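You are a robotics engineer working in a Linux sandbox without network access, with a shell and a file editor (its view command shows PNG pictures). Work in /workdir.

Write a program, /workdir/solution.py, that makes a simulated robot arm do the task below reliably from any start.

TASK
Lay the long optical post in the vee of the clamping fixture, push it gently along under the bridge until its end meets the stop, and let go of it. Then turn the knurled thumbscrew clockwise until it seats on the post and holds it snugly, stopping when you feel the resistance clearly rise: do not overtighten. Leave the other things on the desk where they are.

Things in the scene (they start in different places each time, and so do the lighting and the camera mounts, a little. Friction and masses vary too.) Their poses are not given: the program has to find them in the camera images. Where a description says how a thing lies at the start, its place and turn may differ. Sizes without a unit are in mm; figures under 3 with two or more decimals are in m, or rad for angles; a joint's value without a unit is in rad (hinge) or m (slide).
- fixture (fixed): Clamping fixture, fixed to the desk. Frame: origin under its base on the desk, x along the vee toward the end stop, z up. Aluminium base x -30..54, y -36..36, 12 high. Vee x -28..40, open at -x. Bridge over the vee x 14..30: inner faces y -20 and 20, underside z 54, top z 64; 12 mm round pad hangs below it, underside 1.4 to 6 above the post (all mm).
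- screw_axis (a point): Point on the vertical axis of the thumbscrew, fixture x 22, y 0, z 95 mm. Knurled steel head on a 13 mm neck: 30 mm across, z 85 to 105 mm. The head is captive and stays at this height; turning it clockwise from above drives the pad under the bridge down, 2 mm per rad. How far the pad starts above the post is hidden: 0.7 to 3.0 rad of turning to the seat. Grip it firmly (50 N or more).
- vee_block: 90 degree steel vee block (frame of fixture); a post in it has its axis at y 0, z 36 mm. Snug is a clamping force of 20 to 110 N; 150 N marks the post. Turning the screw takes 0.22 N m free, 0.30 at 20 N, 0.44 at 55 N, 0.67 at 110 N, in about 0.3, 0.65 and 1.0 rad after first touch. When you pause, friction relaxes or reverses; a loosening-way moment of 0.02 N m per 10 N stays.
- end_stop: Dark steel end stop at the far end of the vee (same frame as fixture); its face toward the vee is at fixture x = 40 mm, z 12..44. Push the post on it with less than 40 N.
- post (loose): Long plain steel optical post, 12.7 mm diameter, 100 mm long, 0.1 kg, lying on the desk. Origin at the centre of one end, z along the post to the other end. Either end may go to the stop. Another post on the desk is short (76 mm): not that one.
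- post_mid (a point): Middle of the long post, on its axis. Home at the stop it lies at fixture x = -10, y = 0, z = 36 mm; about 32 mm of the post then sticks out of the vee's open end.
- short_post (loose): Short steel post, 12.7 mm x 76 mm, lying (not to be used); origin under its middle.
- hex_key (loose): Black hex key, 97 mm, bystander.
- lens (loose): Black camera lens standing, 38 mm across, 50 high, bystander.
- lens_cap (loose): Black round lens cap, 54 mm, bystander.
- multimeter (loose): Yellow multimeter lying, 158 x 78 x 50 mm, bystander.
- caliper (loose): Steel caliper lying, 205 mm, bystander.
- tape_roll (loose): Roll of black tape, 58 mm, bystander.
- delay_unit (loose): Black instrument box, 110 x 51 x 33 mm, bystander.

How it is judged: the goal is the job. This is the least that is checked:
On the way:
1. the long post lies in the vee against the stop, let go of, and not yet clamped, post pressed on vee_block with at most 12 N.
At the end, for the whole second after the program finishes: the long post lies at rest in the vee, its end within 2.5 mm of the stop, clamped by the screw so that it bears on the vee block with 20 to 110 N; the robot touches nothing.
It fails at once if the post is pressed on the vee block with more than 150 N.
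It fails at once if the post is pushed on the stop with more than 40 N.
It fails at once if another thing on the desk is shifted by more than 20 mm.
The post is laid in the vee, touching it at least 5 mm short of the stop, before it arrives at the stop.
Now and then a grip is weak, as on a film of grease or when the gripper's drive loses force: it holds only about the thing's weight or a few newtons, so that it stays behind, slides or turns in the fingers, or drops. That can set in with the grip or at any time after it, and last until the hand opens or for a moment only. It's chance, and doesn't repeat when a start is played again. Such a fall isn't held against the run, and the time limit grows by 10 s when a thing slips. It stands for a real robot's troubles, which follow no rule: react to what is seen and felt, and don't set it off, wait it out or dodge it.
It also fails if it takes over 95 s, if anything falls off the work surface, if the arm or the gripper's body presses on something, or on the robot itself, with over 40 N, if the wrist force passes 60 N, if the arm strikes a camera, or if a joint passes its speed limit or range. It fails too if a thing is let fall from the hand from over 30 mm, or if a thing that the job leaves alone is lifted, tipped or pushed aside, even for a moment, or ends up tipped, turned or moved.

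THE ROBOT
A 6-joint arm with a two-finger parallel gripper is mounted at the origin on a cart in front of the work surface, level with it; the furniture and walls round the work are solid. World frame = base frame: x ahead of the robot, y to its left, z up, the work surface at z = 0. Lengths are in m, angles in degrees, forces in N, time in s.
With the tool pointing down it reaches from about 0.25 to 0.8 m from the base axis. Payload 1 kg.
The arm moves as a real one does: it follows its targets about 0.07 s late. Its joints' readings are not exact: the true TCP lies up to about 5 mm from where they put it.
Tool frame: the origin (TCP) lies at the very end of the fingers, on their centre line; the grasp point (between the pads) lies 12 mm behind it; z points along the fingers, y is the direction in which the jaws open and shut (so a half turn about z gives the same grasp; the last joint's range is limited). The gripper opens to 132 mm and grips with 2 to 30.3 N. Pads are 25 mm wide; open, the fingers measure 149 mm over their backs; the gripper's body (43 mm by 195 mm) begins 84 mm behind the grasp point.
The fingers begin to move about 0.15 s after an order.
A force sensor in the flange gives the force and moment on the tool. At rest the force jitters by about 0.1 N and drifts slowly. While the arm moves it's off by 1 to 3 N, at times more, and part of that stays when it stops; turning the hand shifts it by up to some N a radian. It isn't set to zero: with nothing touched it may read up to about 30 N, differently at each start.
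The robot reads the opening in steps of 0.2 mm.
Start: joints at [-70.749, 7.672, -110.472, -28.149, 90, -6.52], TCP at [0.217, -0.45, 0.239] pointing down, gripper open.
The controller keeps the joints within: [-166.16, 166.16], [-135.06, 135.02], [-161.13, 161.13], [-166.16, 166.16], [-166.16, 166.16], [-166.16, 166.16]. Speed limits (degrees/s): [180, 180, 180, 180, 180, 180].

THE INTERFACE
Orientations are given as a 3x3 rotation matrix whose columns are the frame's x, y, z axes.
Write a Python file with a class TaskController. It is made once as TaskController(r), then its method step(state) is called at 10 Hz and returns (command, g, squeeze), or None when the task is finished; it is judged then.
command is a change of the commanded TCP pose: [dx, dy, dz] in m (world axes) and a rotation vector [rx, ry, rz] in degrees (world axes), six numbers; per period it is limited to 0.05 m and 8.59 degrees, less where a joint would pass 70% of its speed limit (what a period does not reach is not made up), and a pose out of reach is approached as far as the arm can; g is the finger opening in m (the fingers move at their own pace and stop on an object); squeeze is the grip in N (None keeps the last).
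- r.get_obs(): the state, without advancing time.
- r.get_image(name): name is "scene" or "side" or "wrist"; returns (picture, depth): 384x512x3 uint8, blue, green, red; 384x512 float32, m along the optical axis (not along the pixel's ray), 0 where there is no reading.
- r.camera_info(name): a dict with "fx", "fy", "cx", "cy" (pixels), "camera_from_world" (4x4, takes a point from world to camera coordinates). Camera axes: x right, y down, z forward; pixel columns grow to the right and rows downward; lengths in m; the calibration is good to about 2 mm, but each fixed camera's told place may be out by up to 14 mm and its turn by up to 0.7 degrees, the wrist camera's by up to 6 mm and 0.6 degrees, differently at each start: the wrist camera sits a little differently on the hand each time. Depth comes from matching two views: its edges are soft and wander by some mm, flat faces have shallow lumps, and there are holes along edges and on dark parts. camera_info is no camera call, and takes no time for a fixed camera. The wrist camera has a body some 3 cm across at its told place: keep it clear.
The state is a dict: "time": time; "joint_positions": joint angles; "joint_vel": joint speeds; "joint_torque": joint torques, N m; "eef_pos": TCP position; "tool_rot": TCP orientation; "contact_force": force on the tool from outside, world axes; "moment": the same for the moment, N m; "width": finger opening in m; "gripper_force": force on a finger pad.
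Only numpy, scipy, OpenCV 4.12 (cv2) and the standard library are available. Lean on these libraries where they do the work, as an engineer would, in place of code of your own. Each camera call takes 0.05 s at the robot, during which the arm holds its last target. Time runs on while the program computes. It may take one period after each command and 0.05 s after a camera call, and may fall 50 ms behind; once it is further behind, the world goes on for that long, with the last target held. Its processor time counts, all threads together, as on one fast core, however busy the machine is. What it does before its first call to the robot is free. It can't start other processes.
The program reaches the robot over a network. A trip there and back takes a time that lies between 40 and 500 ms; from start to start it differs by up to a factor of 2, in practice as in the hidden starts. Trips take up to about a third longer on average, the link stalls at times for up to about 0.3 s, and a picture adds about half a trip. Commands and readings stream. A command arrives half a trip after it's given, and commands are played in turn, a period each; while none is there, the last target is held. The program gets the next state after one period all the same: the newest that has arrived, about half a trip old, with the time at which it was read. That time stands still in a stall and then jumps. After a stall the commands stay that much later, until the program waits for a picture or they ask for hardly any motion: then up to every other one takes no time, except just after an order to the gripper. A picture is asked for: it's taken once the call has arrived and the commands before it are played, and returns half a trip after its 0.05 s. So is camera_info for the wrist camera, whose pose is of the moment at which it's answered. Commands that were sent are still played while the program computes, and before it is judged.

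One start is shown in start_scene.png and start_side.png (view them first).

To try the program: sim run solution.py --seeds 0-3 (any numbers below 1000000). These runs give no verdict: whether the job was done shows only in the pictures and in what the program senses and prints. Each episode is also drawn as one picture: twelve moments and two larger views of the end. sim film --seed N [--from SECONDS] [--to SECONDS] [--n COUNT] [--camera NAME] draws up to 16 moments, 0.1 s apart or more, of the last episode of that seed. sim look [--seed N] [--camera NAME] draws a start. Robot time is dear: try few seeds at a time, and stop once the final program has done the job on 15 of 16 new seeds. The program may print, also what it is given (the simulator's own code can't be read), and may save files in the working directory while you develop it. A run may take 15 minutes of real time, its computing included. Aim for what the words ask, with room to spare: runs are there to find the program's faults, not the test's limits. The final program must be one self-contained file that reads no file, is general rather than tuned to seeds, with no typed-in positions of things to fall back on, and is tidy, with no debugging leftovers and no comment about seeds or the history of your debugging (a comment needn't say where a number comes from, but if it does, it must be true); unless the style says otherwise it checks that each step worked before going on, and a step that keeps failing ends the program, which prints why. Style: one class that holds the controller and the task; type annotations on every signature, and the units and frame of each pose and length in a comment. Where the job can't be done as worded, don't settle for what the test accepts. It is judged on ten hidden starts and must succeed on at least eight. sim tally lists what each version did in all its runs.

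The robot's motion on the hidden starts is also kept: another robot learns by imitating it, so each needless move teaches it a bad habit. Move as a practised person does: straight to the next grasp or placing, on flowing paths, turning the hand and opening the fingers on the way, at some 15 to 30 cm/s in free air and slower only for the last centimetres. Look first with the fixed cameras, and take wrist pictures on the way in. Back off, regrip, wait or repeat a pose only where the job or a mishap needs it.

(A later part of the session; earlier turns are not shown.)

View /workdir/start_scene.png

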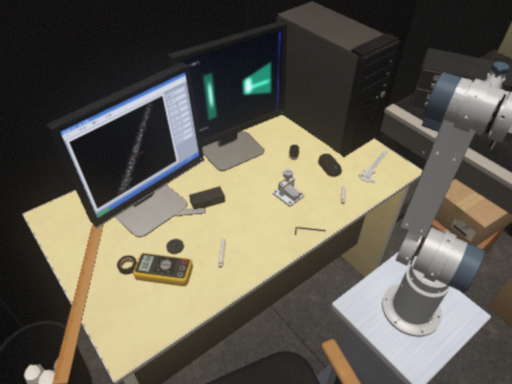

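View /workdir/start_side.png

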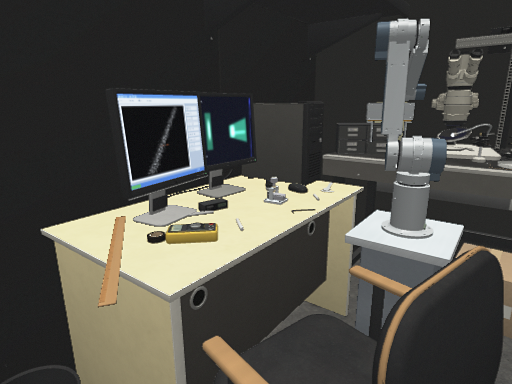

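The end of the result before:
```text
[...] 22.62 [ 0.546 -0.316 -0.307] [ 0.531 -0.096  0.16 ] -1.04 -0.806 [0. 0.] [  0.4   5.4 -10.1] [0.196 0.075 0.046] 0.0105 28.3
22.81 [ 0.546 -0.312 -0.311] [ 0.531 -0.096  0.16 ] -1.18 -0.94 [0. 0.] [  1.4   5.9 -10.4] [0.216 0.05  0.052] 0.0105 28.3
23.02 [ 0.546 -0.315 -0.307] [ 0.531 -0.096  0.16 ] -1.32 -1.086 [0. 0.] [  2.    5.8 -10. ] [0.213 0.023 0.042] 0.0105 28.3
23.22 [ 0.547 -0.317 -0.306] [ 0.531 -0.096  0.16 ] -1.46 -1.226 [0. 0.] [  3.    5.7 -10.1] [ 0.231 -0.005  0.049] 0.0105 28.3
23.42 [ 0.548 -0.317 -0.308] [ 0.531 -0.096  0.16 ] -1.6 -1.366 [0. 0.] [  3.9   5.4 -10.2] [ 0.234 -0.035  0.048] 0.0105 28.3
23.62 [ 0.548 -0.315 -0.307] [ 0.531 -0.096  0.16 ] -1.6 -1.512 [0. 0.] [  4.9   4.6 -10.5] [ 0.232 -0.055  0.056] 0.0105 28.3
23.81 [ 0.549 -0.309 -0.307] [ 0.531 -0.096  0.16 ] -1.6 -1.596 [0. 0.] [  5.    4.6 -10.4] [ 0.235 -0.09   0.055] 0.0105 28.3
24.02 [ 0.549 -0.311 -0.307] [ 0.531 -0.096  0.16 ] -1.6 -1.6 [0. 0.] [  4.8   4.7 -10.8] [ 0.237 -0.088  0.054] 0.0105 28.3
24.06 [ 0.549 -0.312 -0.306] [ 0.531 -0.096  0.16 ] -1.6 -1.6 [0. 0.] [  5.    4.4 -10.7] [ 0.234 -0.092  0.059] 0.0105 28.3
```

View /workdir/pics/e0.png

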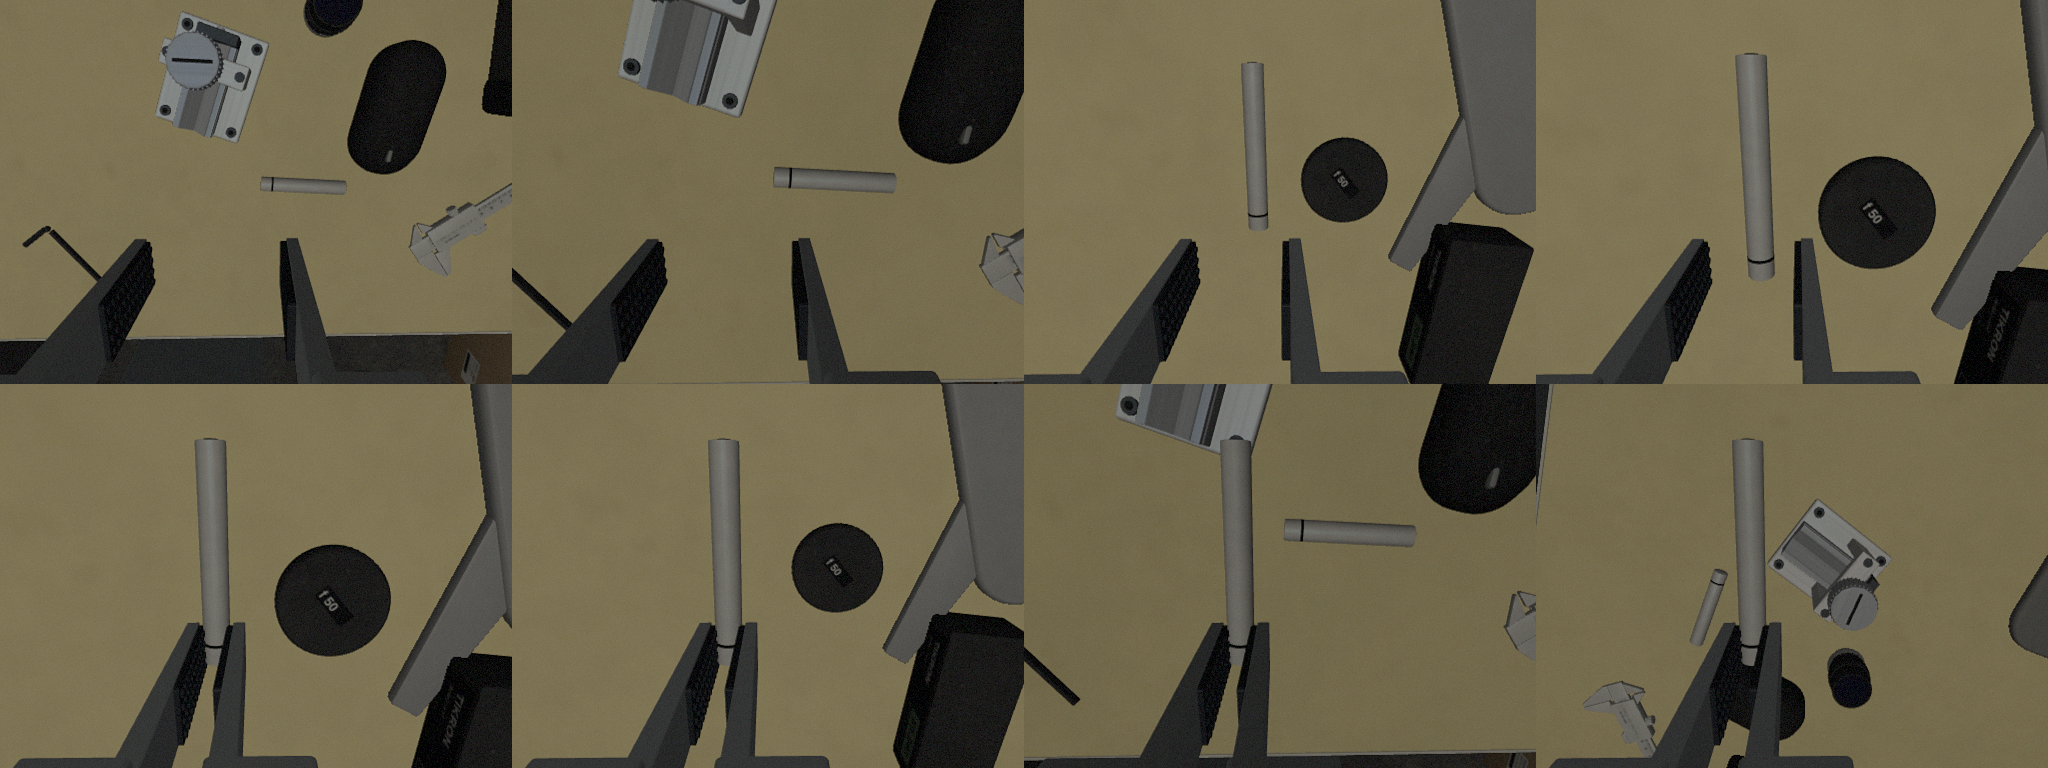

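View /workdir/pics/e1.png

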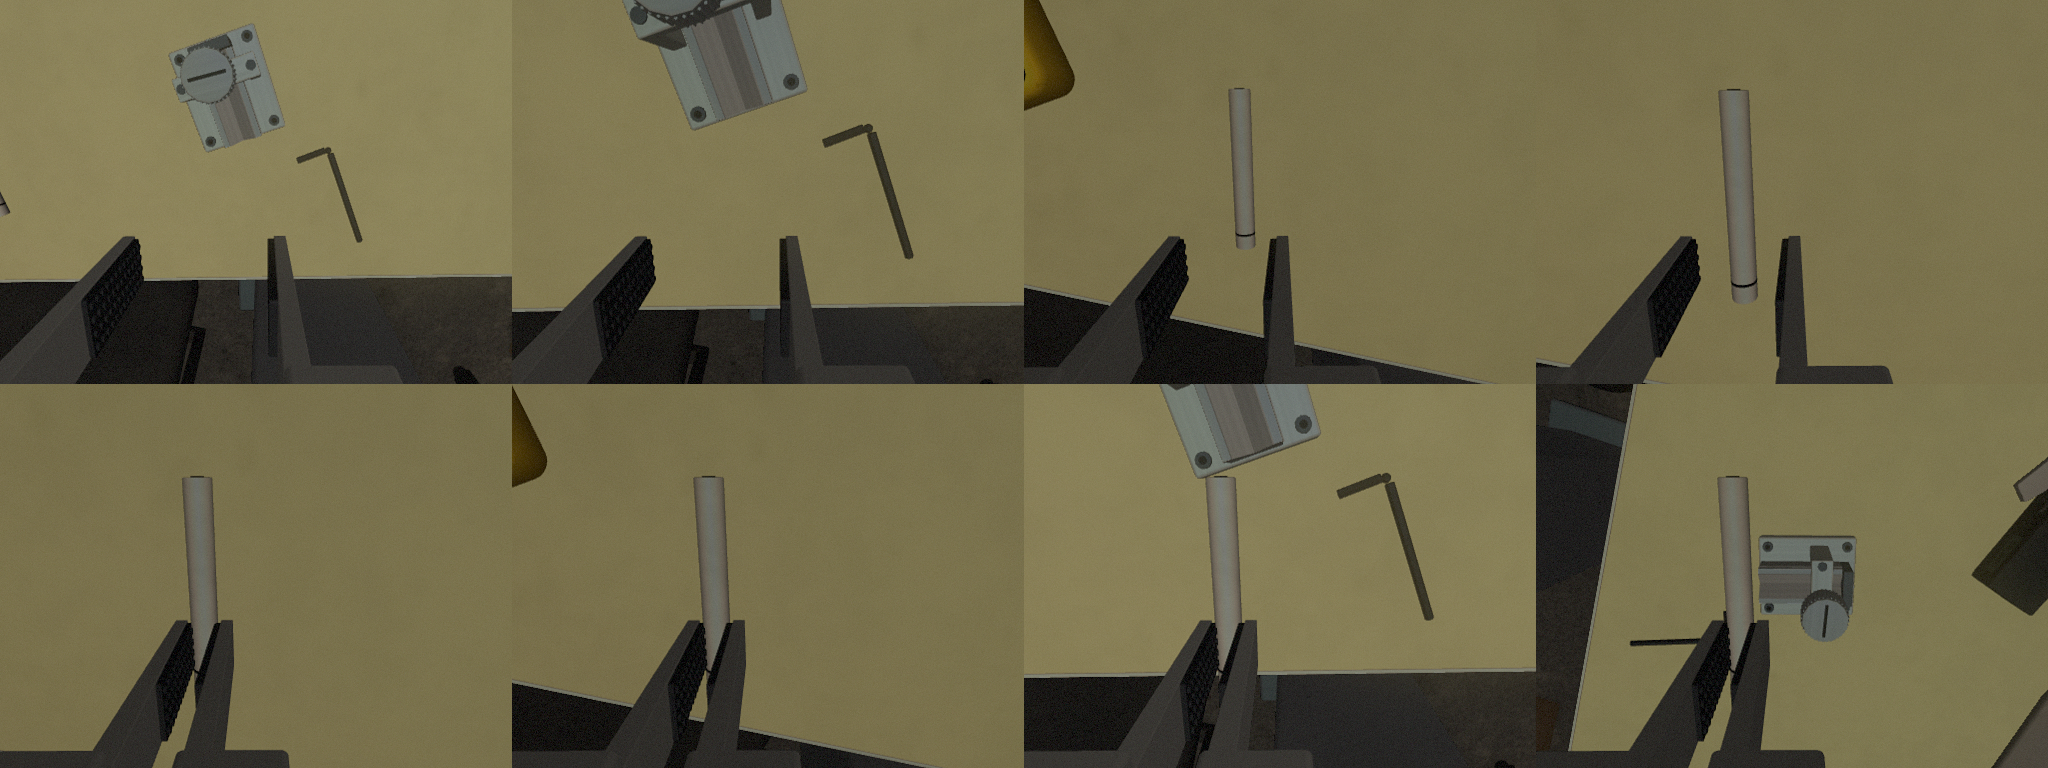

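```bash
cd /workdir; cat > dev/v4.py <<'E'
import pickle,glob,numpy as np,cv2
np.set_printoptions(precision=4,suppress=True,linewidth=200)
E=[pickle.load(open(f,'rb')) for f in sorted(glob.glob('data/e*.pkl'))]
def z(im,u,v,w=200,h=160,k=3): return cv2.resize(cv2.convertScaleAbs(im[v:v+h,u:u+w],alpha=1.8),None,fx=k,fy=k,interpolation=cv2.INTER_CUBIC)
def zd(p,u,v):
    dp=p[1][1];ci=p[3];T=np.linalg.inv(ci['camera_from_world']);vv,uu=np.mgrid[:384,:512]
    P=np.stack([(uu-ci['cx'])/ci['fx']*dp,(vv-ci['cy'])/ci['fy']*dp,dp],-1)@T[:3,:3].T+T[:3,3]
    m=(dp>0)&(abs(P[...,2])<.012);A=np.c_[P[m][:,:2]-T[:2,3],np.ones(m.sum())];c=np.linalg.lstsq(A,P[m][:,2],rcond=None)[0];print(c,np.std(A@c-P[m][:,2]),p[2]['eef_pos'])
    x=cv2.applyColorMap(np.clip((P[...,2]+.01)/.12*255,0,255).astype('u1'),cv2.COLORMAP_JET);x[dp==0]=0;return cv2.resize(x[v:v+160,u:u+200],None,fx=3,fy=3)
a,b=E[0][1],E[1][1]
cv2.imwrite('pics/z.png',np.vstack([np.hstack([z(a[1][1][0],110,0),z(a[2][1][0],90,0),z(a[8][1][0],200,100)]),np.hstack([z(b[1][1][0],110,0),z(b[2][1][0],100,0),z(b[8][1][0],180,120)]),np.hstack([zd(b[1],110,0),zd(b[2],100,0),zd(b[8],180,120)])]))
for e in (a,b):
  for p in e[1:]: zd(p,0,0)
cv2.imwrite('pics/z2.png',np.vstack([z(a[3][1][0],30,200,350,184,4),z(b[3][1][0],30,200,350,184,4)]))
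for e in (a,b):
  for p in e[1:]:
    T=np.linalg.inv(p[3]['camera_from_world']);st=p[2];print((st['tool_rot'].T@T[:3,:3]).ravel(),st['tool_rot'].T@(T[:3,3]-st['eef_pos']))
E
python3 dev/v4.py
```

View /workdir/pics/z.png

View /workdir/pics/z2.png

```text
[0.0001 0.0078 0.0035] 0.001049147675135076 [0.4238 0.1293 0.1595]
[-0.0009  0.0073  0.003 ] 0.001087507798056457 [0.3943 0.1293 0.0688]
[0.0012 0.0012 0.0041] 0.0011877808052061722 [0.464  0.1293 0.1595]
[0.0022 0.0102 0.0048] 0.0015656159701114242 [ 0.4914 -0.0962  0.1595]
[0.0008 0.0106 0.0042] 0.0013433655262758666 [ 0.462  -0.0959  0.0689]
[-0.006   0.0037  0.0061] 0.0010665736105384938 [0.5558 0.3035 0.0697]
[-0.0046  0.0012  0.0059] 0.0012522559938203091 [0.5559 0.3035 0.0102]
[-0.0052  0.0023  0.0062] 0.0010713308206891795 [0.5599 0.3052 0.0101]
[-0.0051  0.0043  0.0068] 0.0009052627907554697 [0.5553 0.3033 0.0588]
[0.0029 0.0109 0.0047] 0.00122555023635762 [ 0.4416 -0.0964  0.0596]
[-0.0034 -0.0022  0.0049] 0.001050775060155607 [ 0.5315 -0.0963  0.1594]
[0.0001 0.0078 0.0035] 0.001049147675135076 [0.4238 0.1293 0.1595]
[-0.0009  0.0073  0.003 ] 0.001087507798056457 [0.3943 0.1293 0.0688]
[-0.0033  0.0075  0.0039] 0.0009358518212200433 [0.4131 0.3446 0.0698]
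[-0.0039  0.0077  0.0043] 0.0008144350502588302 [0.4136 0.345  0.0107]
[-0.0038  0.0075  0.0042] 0.0007701355251816289 [0.4175 0.3469 0.0098]
[-0.0022  0.008   0.0045] 0.0008420841639013809 [0.4126 0.3434 0.0581]
[0.0012 0.0074 0.0034] 0.0010976061188208415 [0.3743 0.1291 0.0598]
[0.0012 0.0012 0.0041] 0.0011877808052061722 [0.464  0.1293 0.1595]
[ 0.     -0.9592 -0.2826  1.      0.0001 -0.0003  0.0004 -0.2826  0.9592] [ 0.0778  0.0244 -0.1561]
[-0.0003 -0.9591 -0.283   1.     -0.0002 -0.0006  0.0005 -0.283   0.9591] [ 0.0776  0.0246 -0.1559]
[ 0.0001 -0.9592 -0.2826  1.      0.0001 -0.0003  0.0003 -0.2826  0.9592] [ 0.0778  0.0245 -0.1561]
[ 0.0001 -0.9592 -0.2827  1.      0.0002 -0.0006  0.0006 -0.2827  0.9592] [ 0.0777  0.0243 -0.156 ]
[ 0.     -0.9592 -0.2826  1.      0.0001 -0.0003  0.0004 -0.2826  0.9592] [ 0.0778  0.0244 -0.1561]
[ 0.0001 -0.9593 -0.2823  1.      0.      0.0001 -0.0001 -0.2823  0.9593] [ 0.0779  0.0246 -0.1563]
[ 0.     -0.9592 -0.2826  1.      0.0001 -0.0003  0.0003 -0.2826  0.9592] [ 0.0778  0.0244 -0.1561]
[ 0.0001 -0.9592 -0.2826  1.      0.0001 -0.0003  0.0003 -0.2826  0.9592] [ 0.0778  0.0244 -0.1561]
[ 0.     -0.9592 -0.2826  1.      0.0001 -0.0003  0.0004 -0.2826  0.9592] [ 0.0778  0.0244 -0.1561]
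[ 0.0001 -0.9591 -0.2829  1.      0.0002 -0.0003  0.0003 -0.2829  0.9591] [ 0.0776  0.0244 -0.156 ]
[ 0.     -0.9592 -0.2829  1.      0.0001 -0.0002  0.0002 -0.2829  0.9592] [ 0.0778  0.0244 -0.1559]
[ 0.     -0.9593 -0.2825  1.      0.0001 -0.0003  0.0004 -0.2825  0.9593] [ 0.0778  0.0244 -0.1561]
[ 0.     -0.9592 -0.2826  1.      0.0001 -0.0003  0.0004 -0.2826  0.9592] [ 0.0778  0.0244 -0.1561]
[ 0.     -0.9594 -0.282   1.      0.0002 -0.0005  0.0006 -0.282   0.9594] [ 0.078   0.0244 -0.1564]
[ 0.0001 -0.9593 -0.2825  1.      0.0002 -0.0003  0.0004 -0.2825  0.9593] [ 0.0778  0.0244 -0.1561]
[ 0.     -0.9592 -0.2826  1.      0.0001 -0.0003  0.0003 -0.2826  0.9592] [ 0.0778  0.0244 -0.1561]
```

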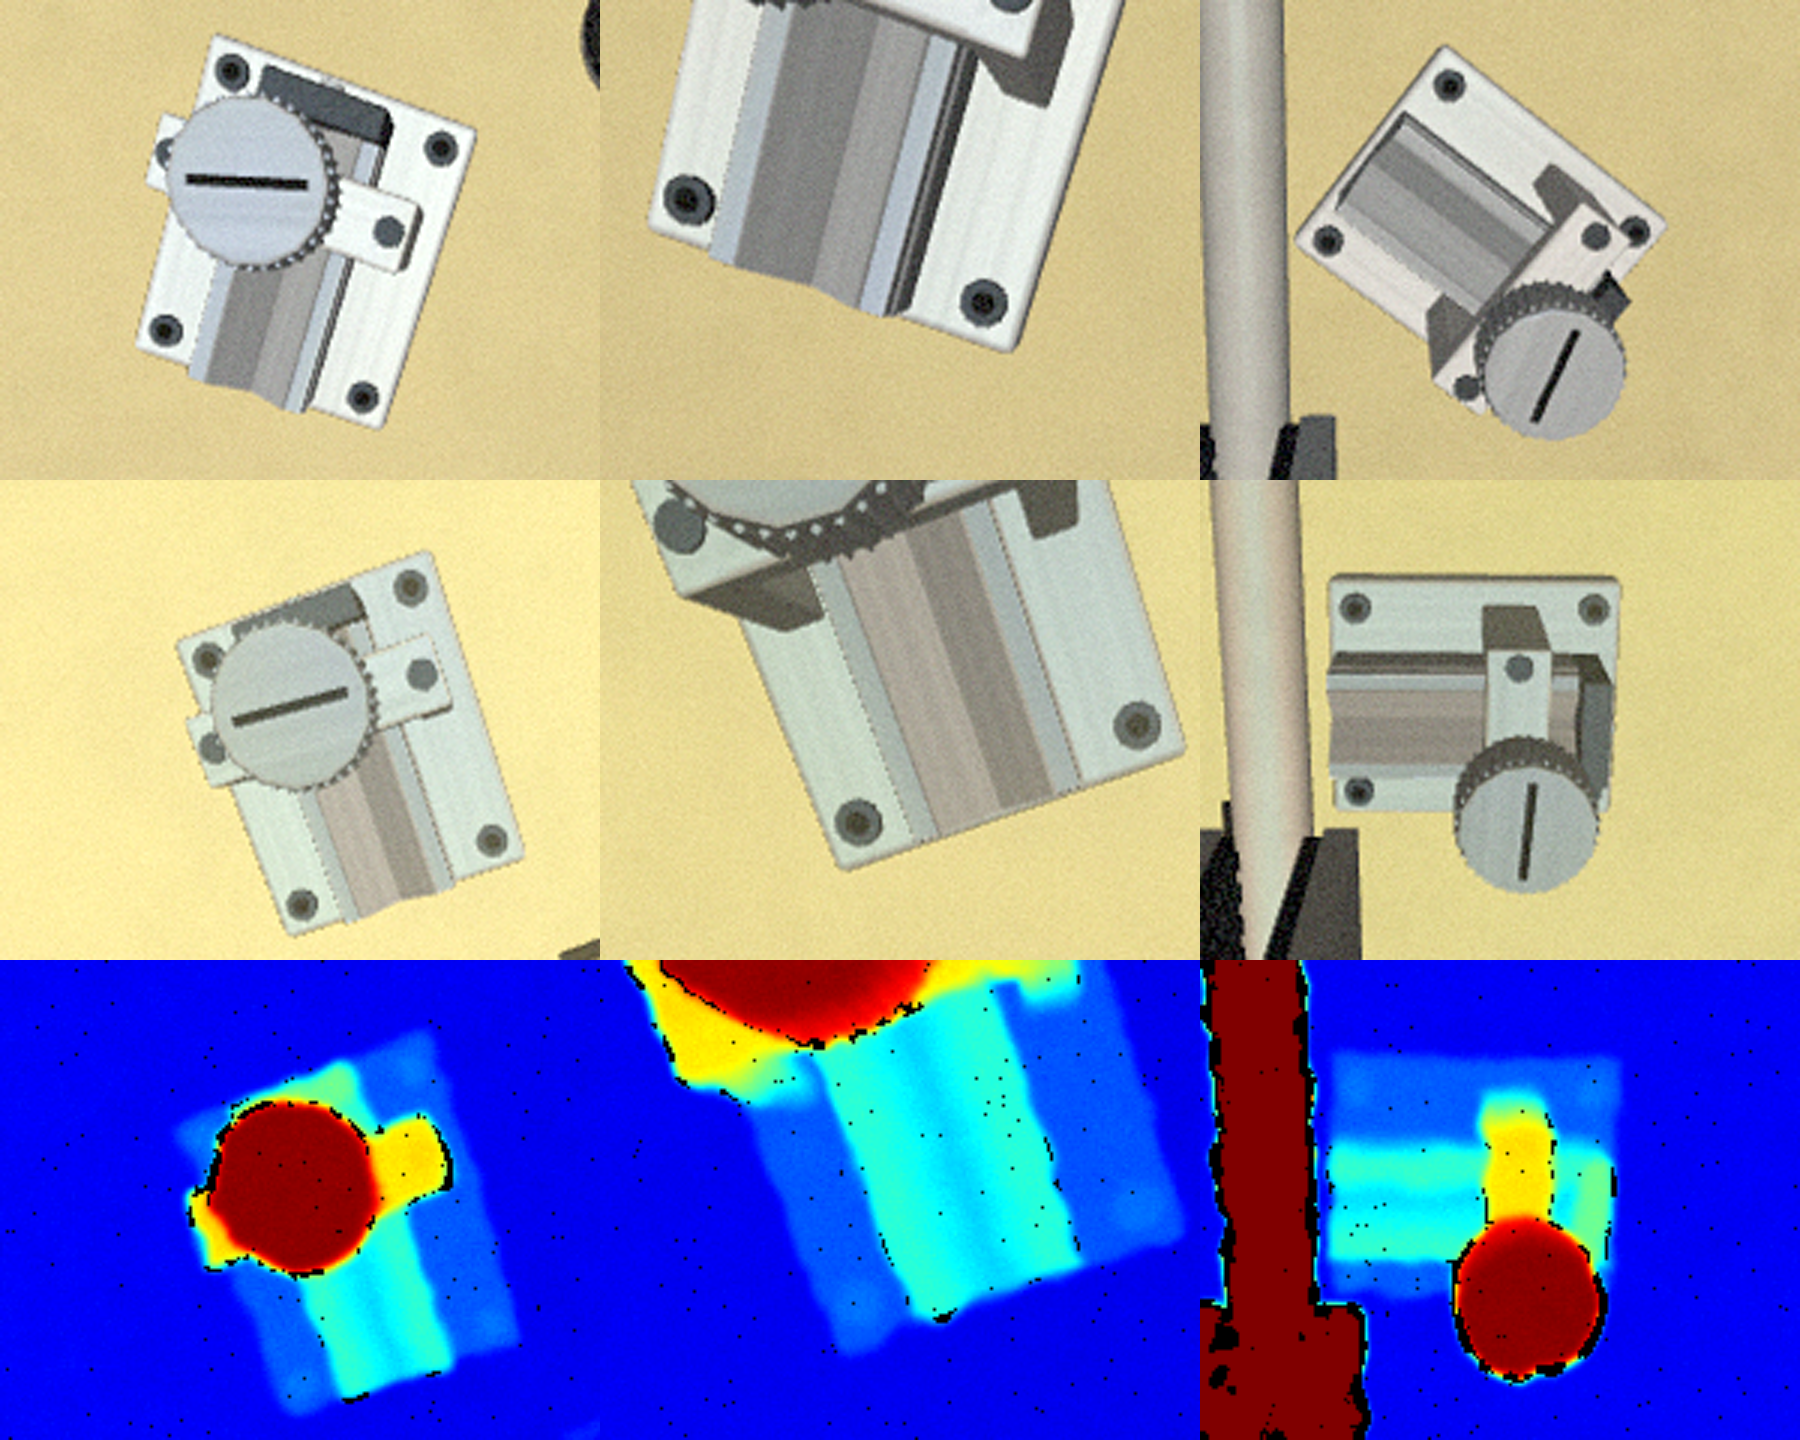

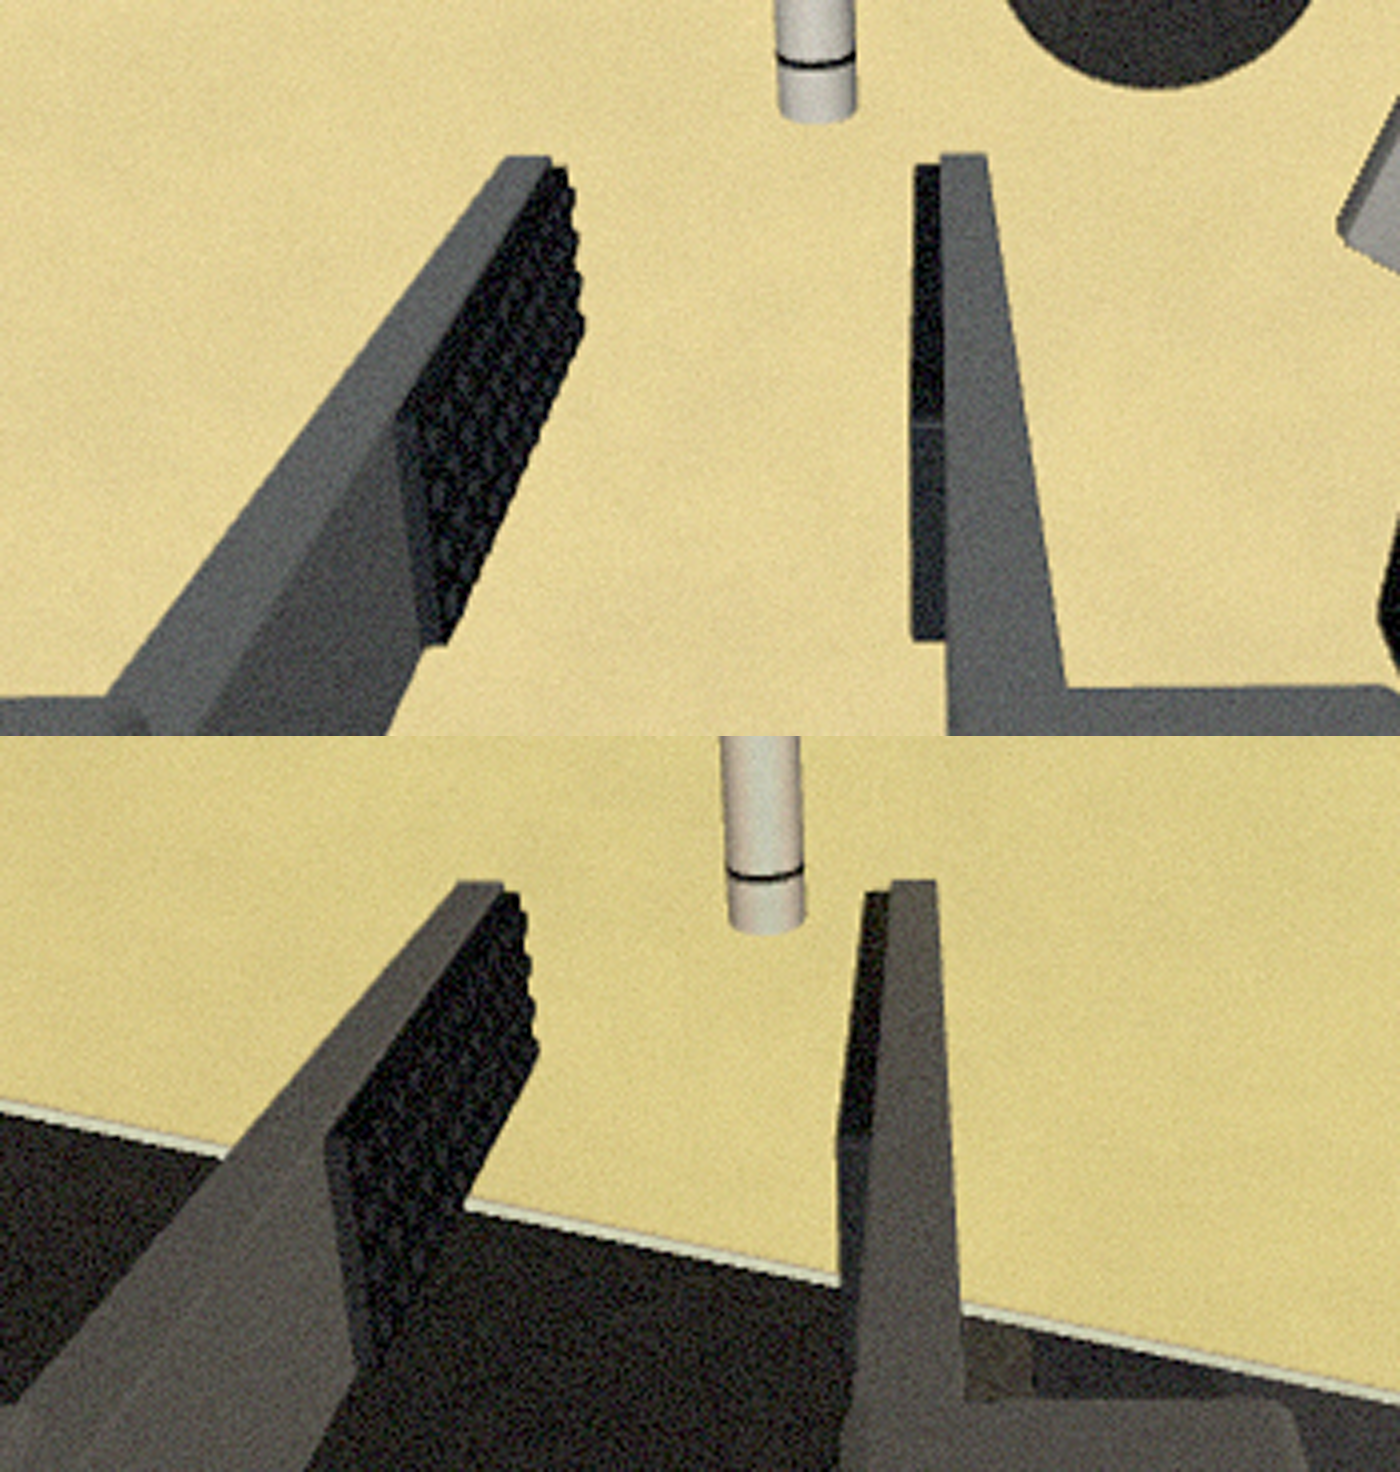

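```bash
cd /workdir; cat > dev/fit.py <<'E'
import pickle,glob,numpy as np,cv2,itertools
from scipy.optimize import least_squares
from scipy.spatial.transform import Rotation as Rot
np.set_printoptions(precision=2,suppress=True,linewidth=200)
E=[pickle.load(open(f,'rb')) for f in sorted(glob.glob('data/e*.pkl'))]
def box(x0,x1,y0,y1,z0,z1): return np.array(list(itertools.product((x0,x1),(y0,y1),(z0,z1))),float)/1000
def cyl(x,r,z0,z1): a=np.arange(24)*np.pi/12; return np.array([[x+r*np.cos(t),r*np.sin(t),z] for t in a for z in(z0,z1)])/1000
def pose(v): T=np.eye(4);T[:3,:3]=Rot.from_rotvec(v[3:]).as_matrix();T[:3,3]=v[:3];return T
def ap(T,p): return p@T[:3,:3].T+T[:3,3]
def proj(ci,p): return p[:,:2]/p[:,2:]*ci['fx']+[ci['cx'],ci['cy']]
def edges(im):
    f=cv2.GaussianBlur(im.astype('f'),(0,0),.8);Y=(f[...,1]+f[...,2])/2-f[...,0];Y=Y/np.median(Y[Y>.5*np.percentile(Y,80)])-.6
    o=[]
    for a,b,d in((Y[:,:-1],Y[:,1:],(1,0)),(Y[:-1],Y[1:],(0,1))):
        v,u=np.nonzero((a*b<0)&(abs(a-b)>.1));o.append(np.c_[u,v]+np.outer(a[v,u]/(a[v,u]-b[v,u]),d))
    return np.vstack(o)
def sd(parts,T,ci,e):
    o=[]
    for p in parts:
        q=proj(ci,ap(T,p));q=q[cv2.convexHull(q.astype('f'),returnPoints=False)[:,0]];t=np.roll(q,-1,0)-q;n=np.c_[t[:,1],-t[:,0]]/np.linalg.norm(t,axis=1)[:,None]
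        o.append((e@n.T-(q*n).sum(1)).max(1))
    return np.min(o,0)
def draw(im,parts,T,ci,e,k=3):
    o=cv2.resize(cv2.convertScaleAbs(im,alpha=1.7),None,fx=k,fy=k)
    for p in parts: cv2.polylines(o,[cv2.convexHull(((proj(ci,ap(T,p))+.5)*k-.5).round().astype('i4'))],True,(0,0,255))
    for u,v in ((e+.5)*k-.5).round().astype(int): o[v,u]=(255,0,0)
    return o
def cloud(dp,ci):
    v,u=np.mgrid[:384,:512];return np.stack([(u-ci['cx'])/ci['fx']*dp,(v-ci['cy'])/ci['fy']*dp,dp],-1)
def fingers(w,g):
    pt,ft,f2,px,pz0,pz1,fx,L,fx2=g;o=[]
    for s in(1,-1):
        h=w*500
        o.append(box(-px,px,s*h,s*(h+pt+1),-pz1,-pz0))
        o.append(np.array([[x*a,s*(h+y),z] for a in(1,-1) for x,y,z in((fx,pt,0),(fx,ft,0),(fx2,pt,-L),(fx2,f2,-L))])/1000)
    return o
if __name__=='__main__':
    V=[(k,p) for k,e in enumerate(E) for p in e[1][1:4]]
    Tm=np.eye(4);Tm[:3,:3]=[[0,-.9592,-.2826],[1,0,-.0003],[.0003,-.2826,.9592]];Tm[:3,3]=[.0778,.0244,-.1561]
    ed=[edges(p[1][0]) for k,p in V]
    def G(x): return [*x[12:15],12.5,*x[15:17],x[17],70,x[18]]
    def T(x,k): return np.linalg.inv(Tm)@pose(x[6*k:6*k+6]*1e-3)
    x=np.r_[np.zeros(12),3,8.5,12,1,45,13,13,0]
    for gate,fs in((18,5),(8,2),(4,.7),(2,.3)):
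        S=[e[(abs(sd(fingers(p[2]['width'],G(x)),T(x,k),p[3],e))<gate)&(e[:,1]<362)] for (k,p),e in zip(V,ed)]
        def res(x): return np.concatenate([sd(fingers(p[2]['width'],G(x)),T(x,k),p[3],e)-x[19] for (k,p),e in zip(V,S)]+[x[:12]*.05])
        r=least_squares(res,x,loss='soft_l1',f_scale=fs,diff_step=None);x=r.x;print(x,np.std(r.fun),len(r.fun))
    o=[draw(p[1][0],fingers(p[2]['width'],G(x)),T(x,k),p[3],e)[660:,:1100] for (k,p),e in zip(V,ed)]
    cv2.imwrite('pics/f.png',np.vstack([np.hstack([o[0],o[2]]),np.hstack([o[3],o[5]])]))
    # fixture
    def FP(g): return [box(-30,54,-36,36,0,12),box(-28,40,-g[0],g[0],12,g[1]),box(14,30,-g[2],g[2],12,64),cyl(22,g[3],85,105)]
    o=[]
    for k,i,x0 in((0,1,(.575,-.085,-.33)),(0,2,(.575,-.085,-.33)),(0,8,(.575,-.085,-.33)),(1,1,(.495,.14,.3)),(1,2,(.495,.14,.3)),(1,8,(.495,.14,.3))):
        p=E[k][1][i];ci=p[3];Tw=np.eye(4);Tw[:3,:3]=p[2]['tool_rot'];Tw[:3,3]=p[2]['eef_pos'];C=T(x,k)@np.linalg.inv(Tw)
        P=ap(np.linalg.inv(C),cloud(p[1][1],ci));ok=p[1][1]>0;m=ok&(abs(P[...,2])<.012);z0=np.median(P[m][:,2])
        if i==1:
            hd=P[ok&(abs(P[...,2]-.105)<.008)&(np.arange(384)[:,None]<150)&(np.arange(512)<400)].mean(0);y=np.r_[hd[:2]-.022*np.array([np.cos(x0[2]),np.sin(x0[2])]),z0,x0[2]]
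        e=edges(p[1][0]);parts=FP([17,38,28,15.3])
        def TT(y): return pose(np.r_[y[:3],0,0,y[3]])
        for gate,fs in((8,2),(4,.7),(2,.3)):
            s=e[abs(sd(parts,C@TT(y),ci,e))<gate];r=least_squares(lambda y:sd(parts,C@TT(y),ci,s),y,loss='soft_l1',f_scale=fs,x_scale=.001);y=r.x
        print(k,i,y[:3]*1000,np.degrees(y[3]),'desk',z0*1000,np.std(r.fun),len(s))
        Q=ap(np.linalg.inv(TT(y)),P[ok])*1000
        if i==1:
            m=(Q[:,0]>-22)&(Q[:,0]<0);print([(a,round(np.median(Q[m&(abs(Q[:,1]-a)<1),2]),1)) for a in range(-24,25,2)]);print(np.median(Q[(np.hypot(Q[:,0]-22,Q[:,1])<10)&(Q[:,2]>90),2]))
        c=proj(ci,ap(C@TT(y),np.array([[.01,0,.04]])))[0]*3;im=draw(p[1][0],parts,C@TT(y),ci,e);o.append(cv2.getRectSubPix(im,(600,600),tuple(c)))
    cv2.imwrite('pics/f2.png',np.vstack([np.hstack(o[:3]),np.hstack(o[3:])]))
E
python3 dev/fit.py
```

View /workdir/pics/f.png

View /workdir/pics/f2.png

```text
[ -4.01   0.99  -2.55  -5.07  -0.37  -3.04  -4.53  -4.96  -0.49  40.85 -88.69 -15.4    8.41  11.19  12.47  -1.65  49.77  -0.    14.14  -1.13] 5.991012436332602 3568
[ -4.42   0.8   -3.71   0.76  23.05  -5.06  -5.23  -5.6   -0.21  33.43 -62.45  -8.52   9.35  12.35  12.15  -4.43  47.97   0.    15.85  -2.17] 2.2442548005440424 3292
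[ -4.87   0.69  -5.68   4.88   9.75  -5.09  -4.61  -5.38  -3.66  22.17 -34.31  -6.45   9.41  12.49  11.6   -7.33  46.21   2.37  16.25  -2.29] 1.3171415046963042 2990
[ -4.99   0.68  -5.58   2.65  14.09  -5.3   -4.31  -5.39  -4.31   7.69 -20.3   -1.29   9.62  13.28  12.08  -7.84  46.83   1.31  16.71  -1.84] 0.7287249141070842 961
0 1 [564.31 -72.8   -2.64] -19.305685486104704 desk -0.7898461582493133 0.5741980304142799 506
[(-24, np.float64(13.4)), (-22, np.float64(13.0)), (-20, np.float64(13.1)), (-18, np.float64(13.2)), (-16, np.float64(16.8)), (-14, np.float64(32.7)), (-12, np.float64(37.3)), (-10, np.float64(37.6)), (-8, np.float64(36.9)), (-6, np.float64(35.0)), (-4, np.float64(32.5)), (-2, np.float64(30.4)), (0, np.float64(29.4)), (2, np.float64(31.0)), (4, np.float64(33.1)), (6, np.float64(35.1)), (8, np.float64(36.8)), (10, np.float64(37.8)), (12, np.float64(37.6)), (14, np.float64(35.0)), (16, np.float64(29.9)), (18, np.float64(22.5)), (20, np.float64(16.4)), (22, np.float64(13.8)), (24, np.float64(13.6))]
106.07343509910069
0 2 [565.49 -73.97  -4.08] -19.39810311766102 desk -1.2687534881021674 0.514805217490215 395
0 8 [565.63 -74.27  -3.2 ] -19.125203889597625 desk -0.5808431667894687 0.5759418740443903 504
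1 1 [493.03 124.46  -1.05] 18.52786934080817 desk 0.11446703996512153 0.41893560005124275 459
[(-24, np.float64(13.8)), (-22, np.float64(13.9)), (-20, np.float64(13.7)), (-18, np.float64(13.6)), (-16, np.float64(15.5)), (-14, np.float64(31.7)), (-12, np.float64(38.1)), (-10, np.float64(38.0)), (-8, np.float64(36.8)), (-6, np.float64(34.9)), (-4, np.float64(33.3)), (-2, np.float64(31.2)), (0, np.float64(29.8)), (2, np.float64(30.6)), (4, np.float64(32.4)), (6, np.float64(34.5)), (8, np.float64(36.2)), (10, np.float64(37.7)), (12, np.float64(38.2)), (14, np.float64(36.2)), (16, np.float64(30.5)), (18, np.float64(23.0)), (20, np.float64(16.1)), (22, np.float64(13.8)), (24, np.float64(13.6))]
107.34257206486471
1 2 [491.22 124.71  -1.43] 18.63174002953807 desk -0.2918615784031353 0.5926324514819159 390
1 8 [489.04 130.1   -0.97] 17.912913603024347 desk 0.37102113968578987 0.7371203272620689 401
```

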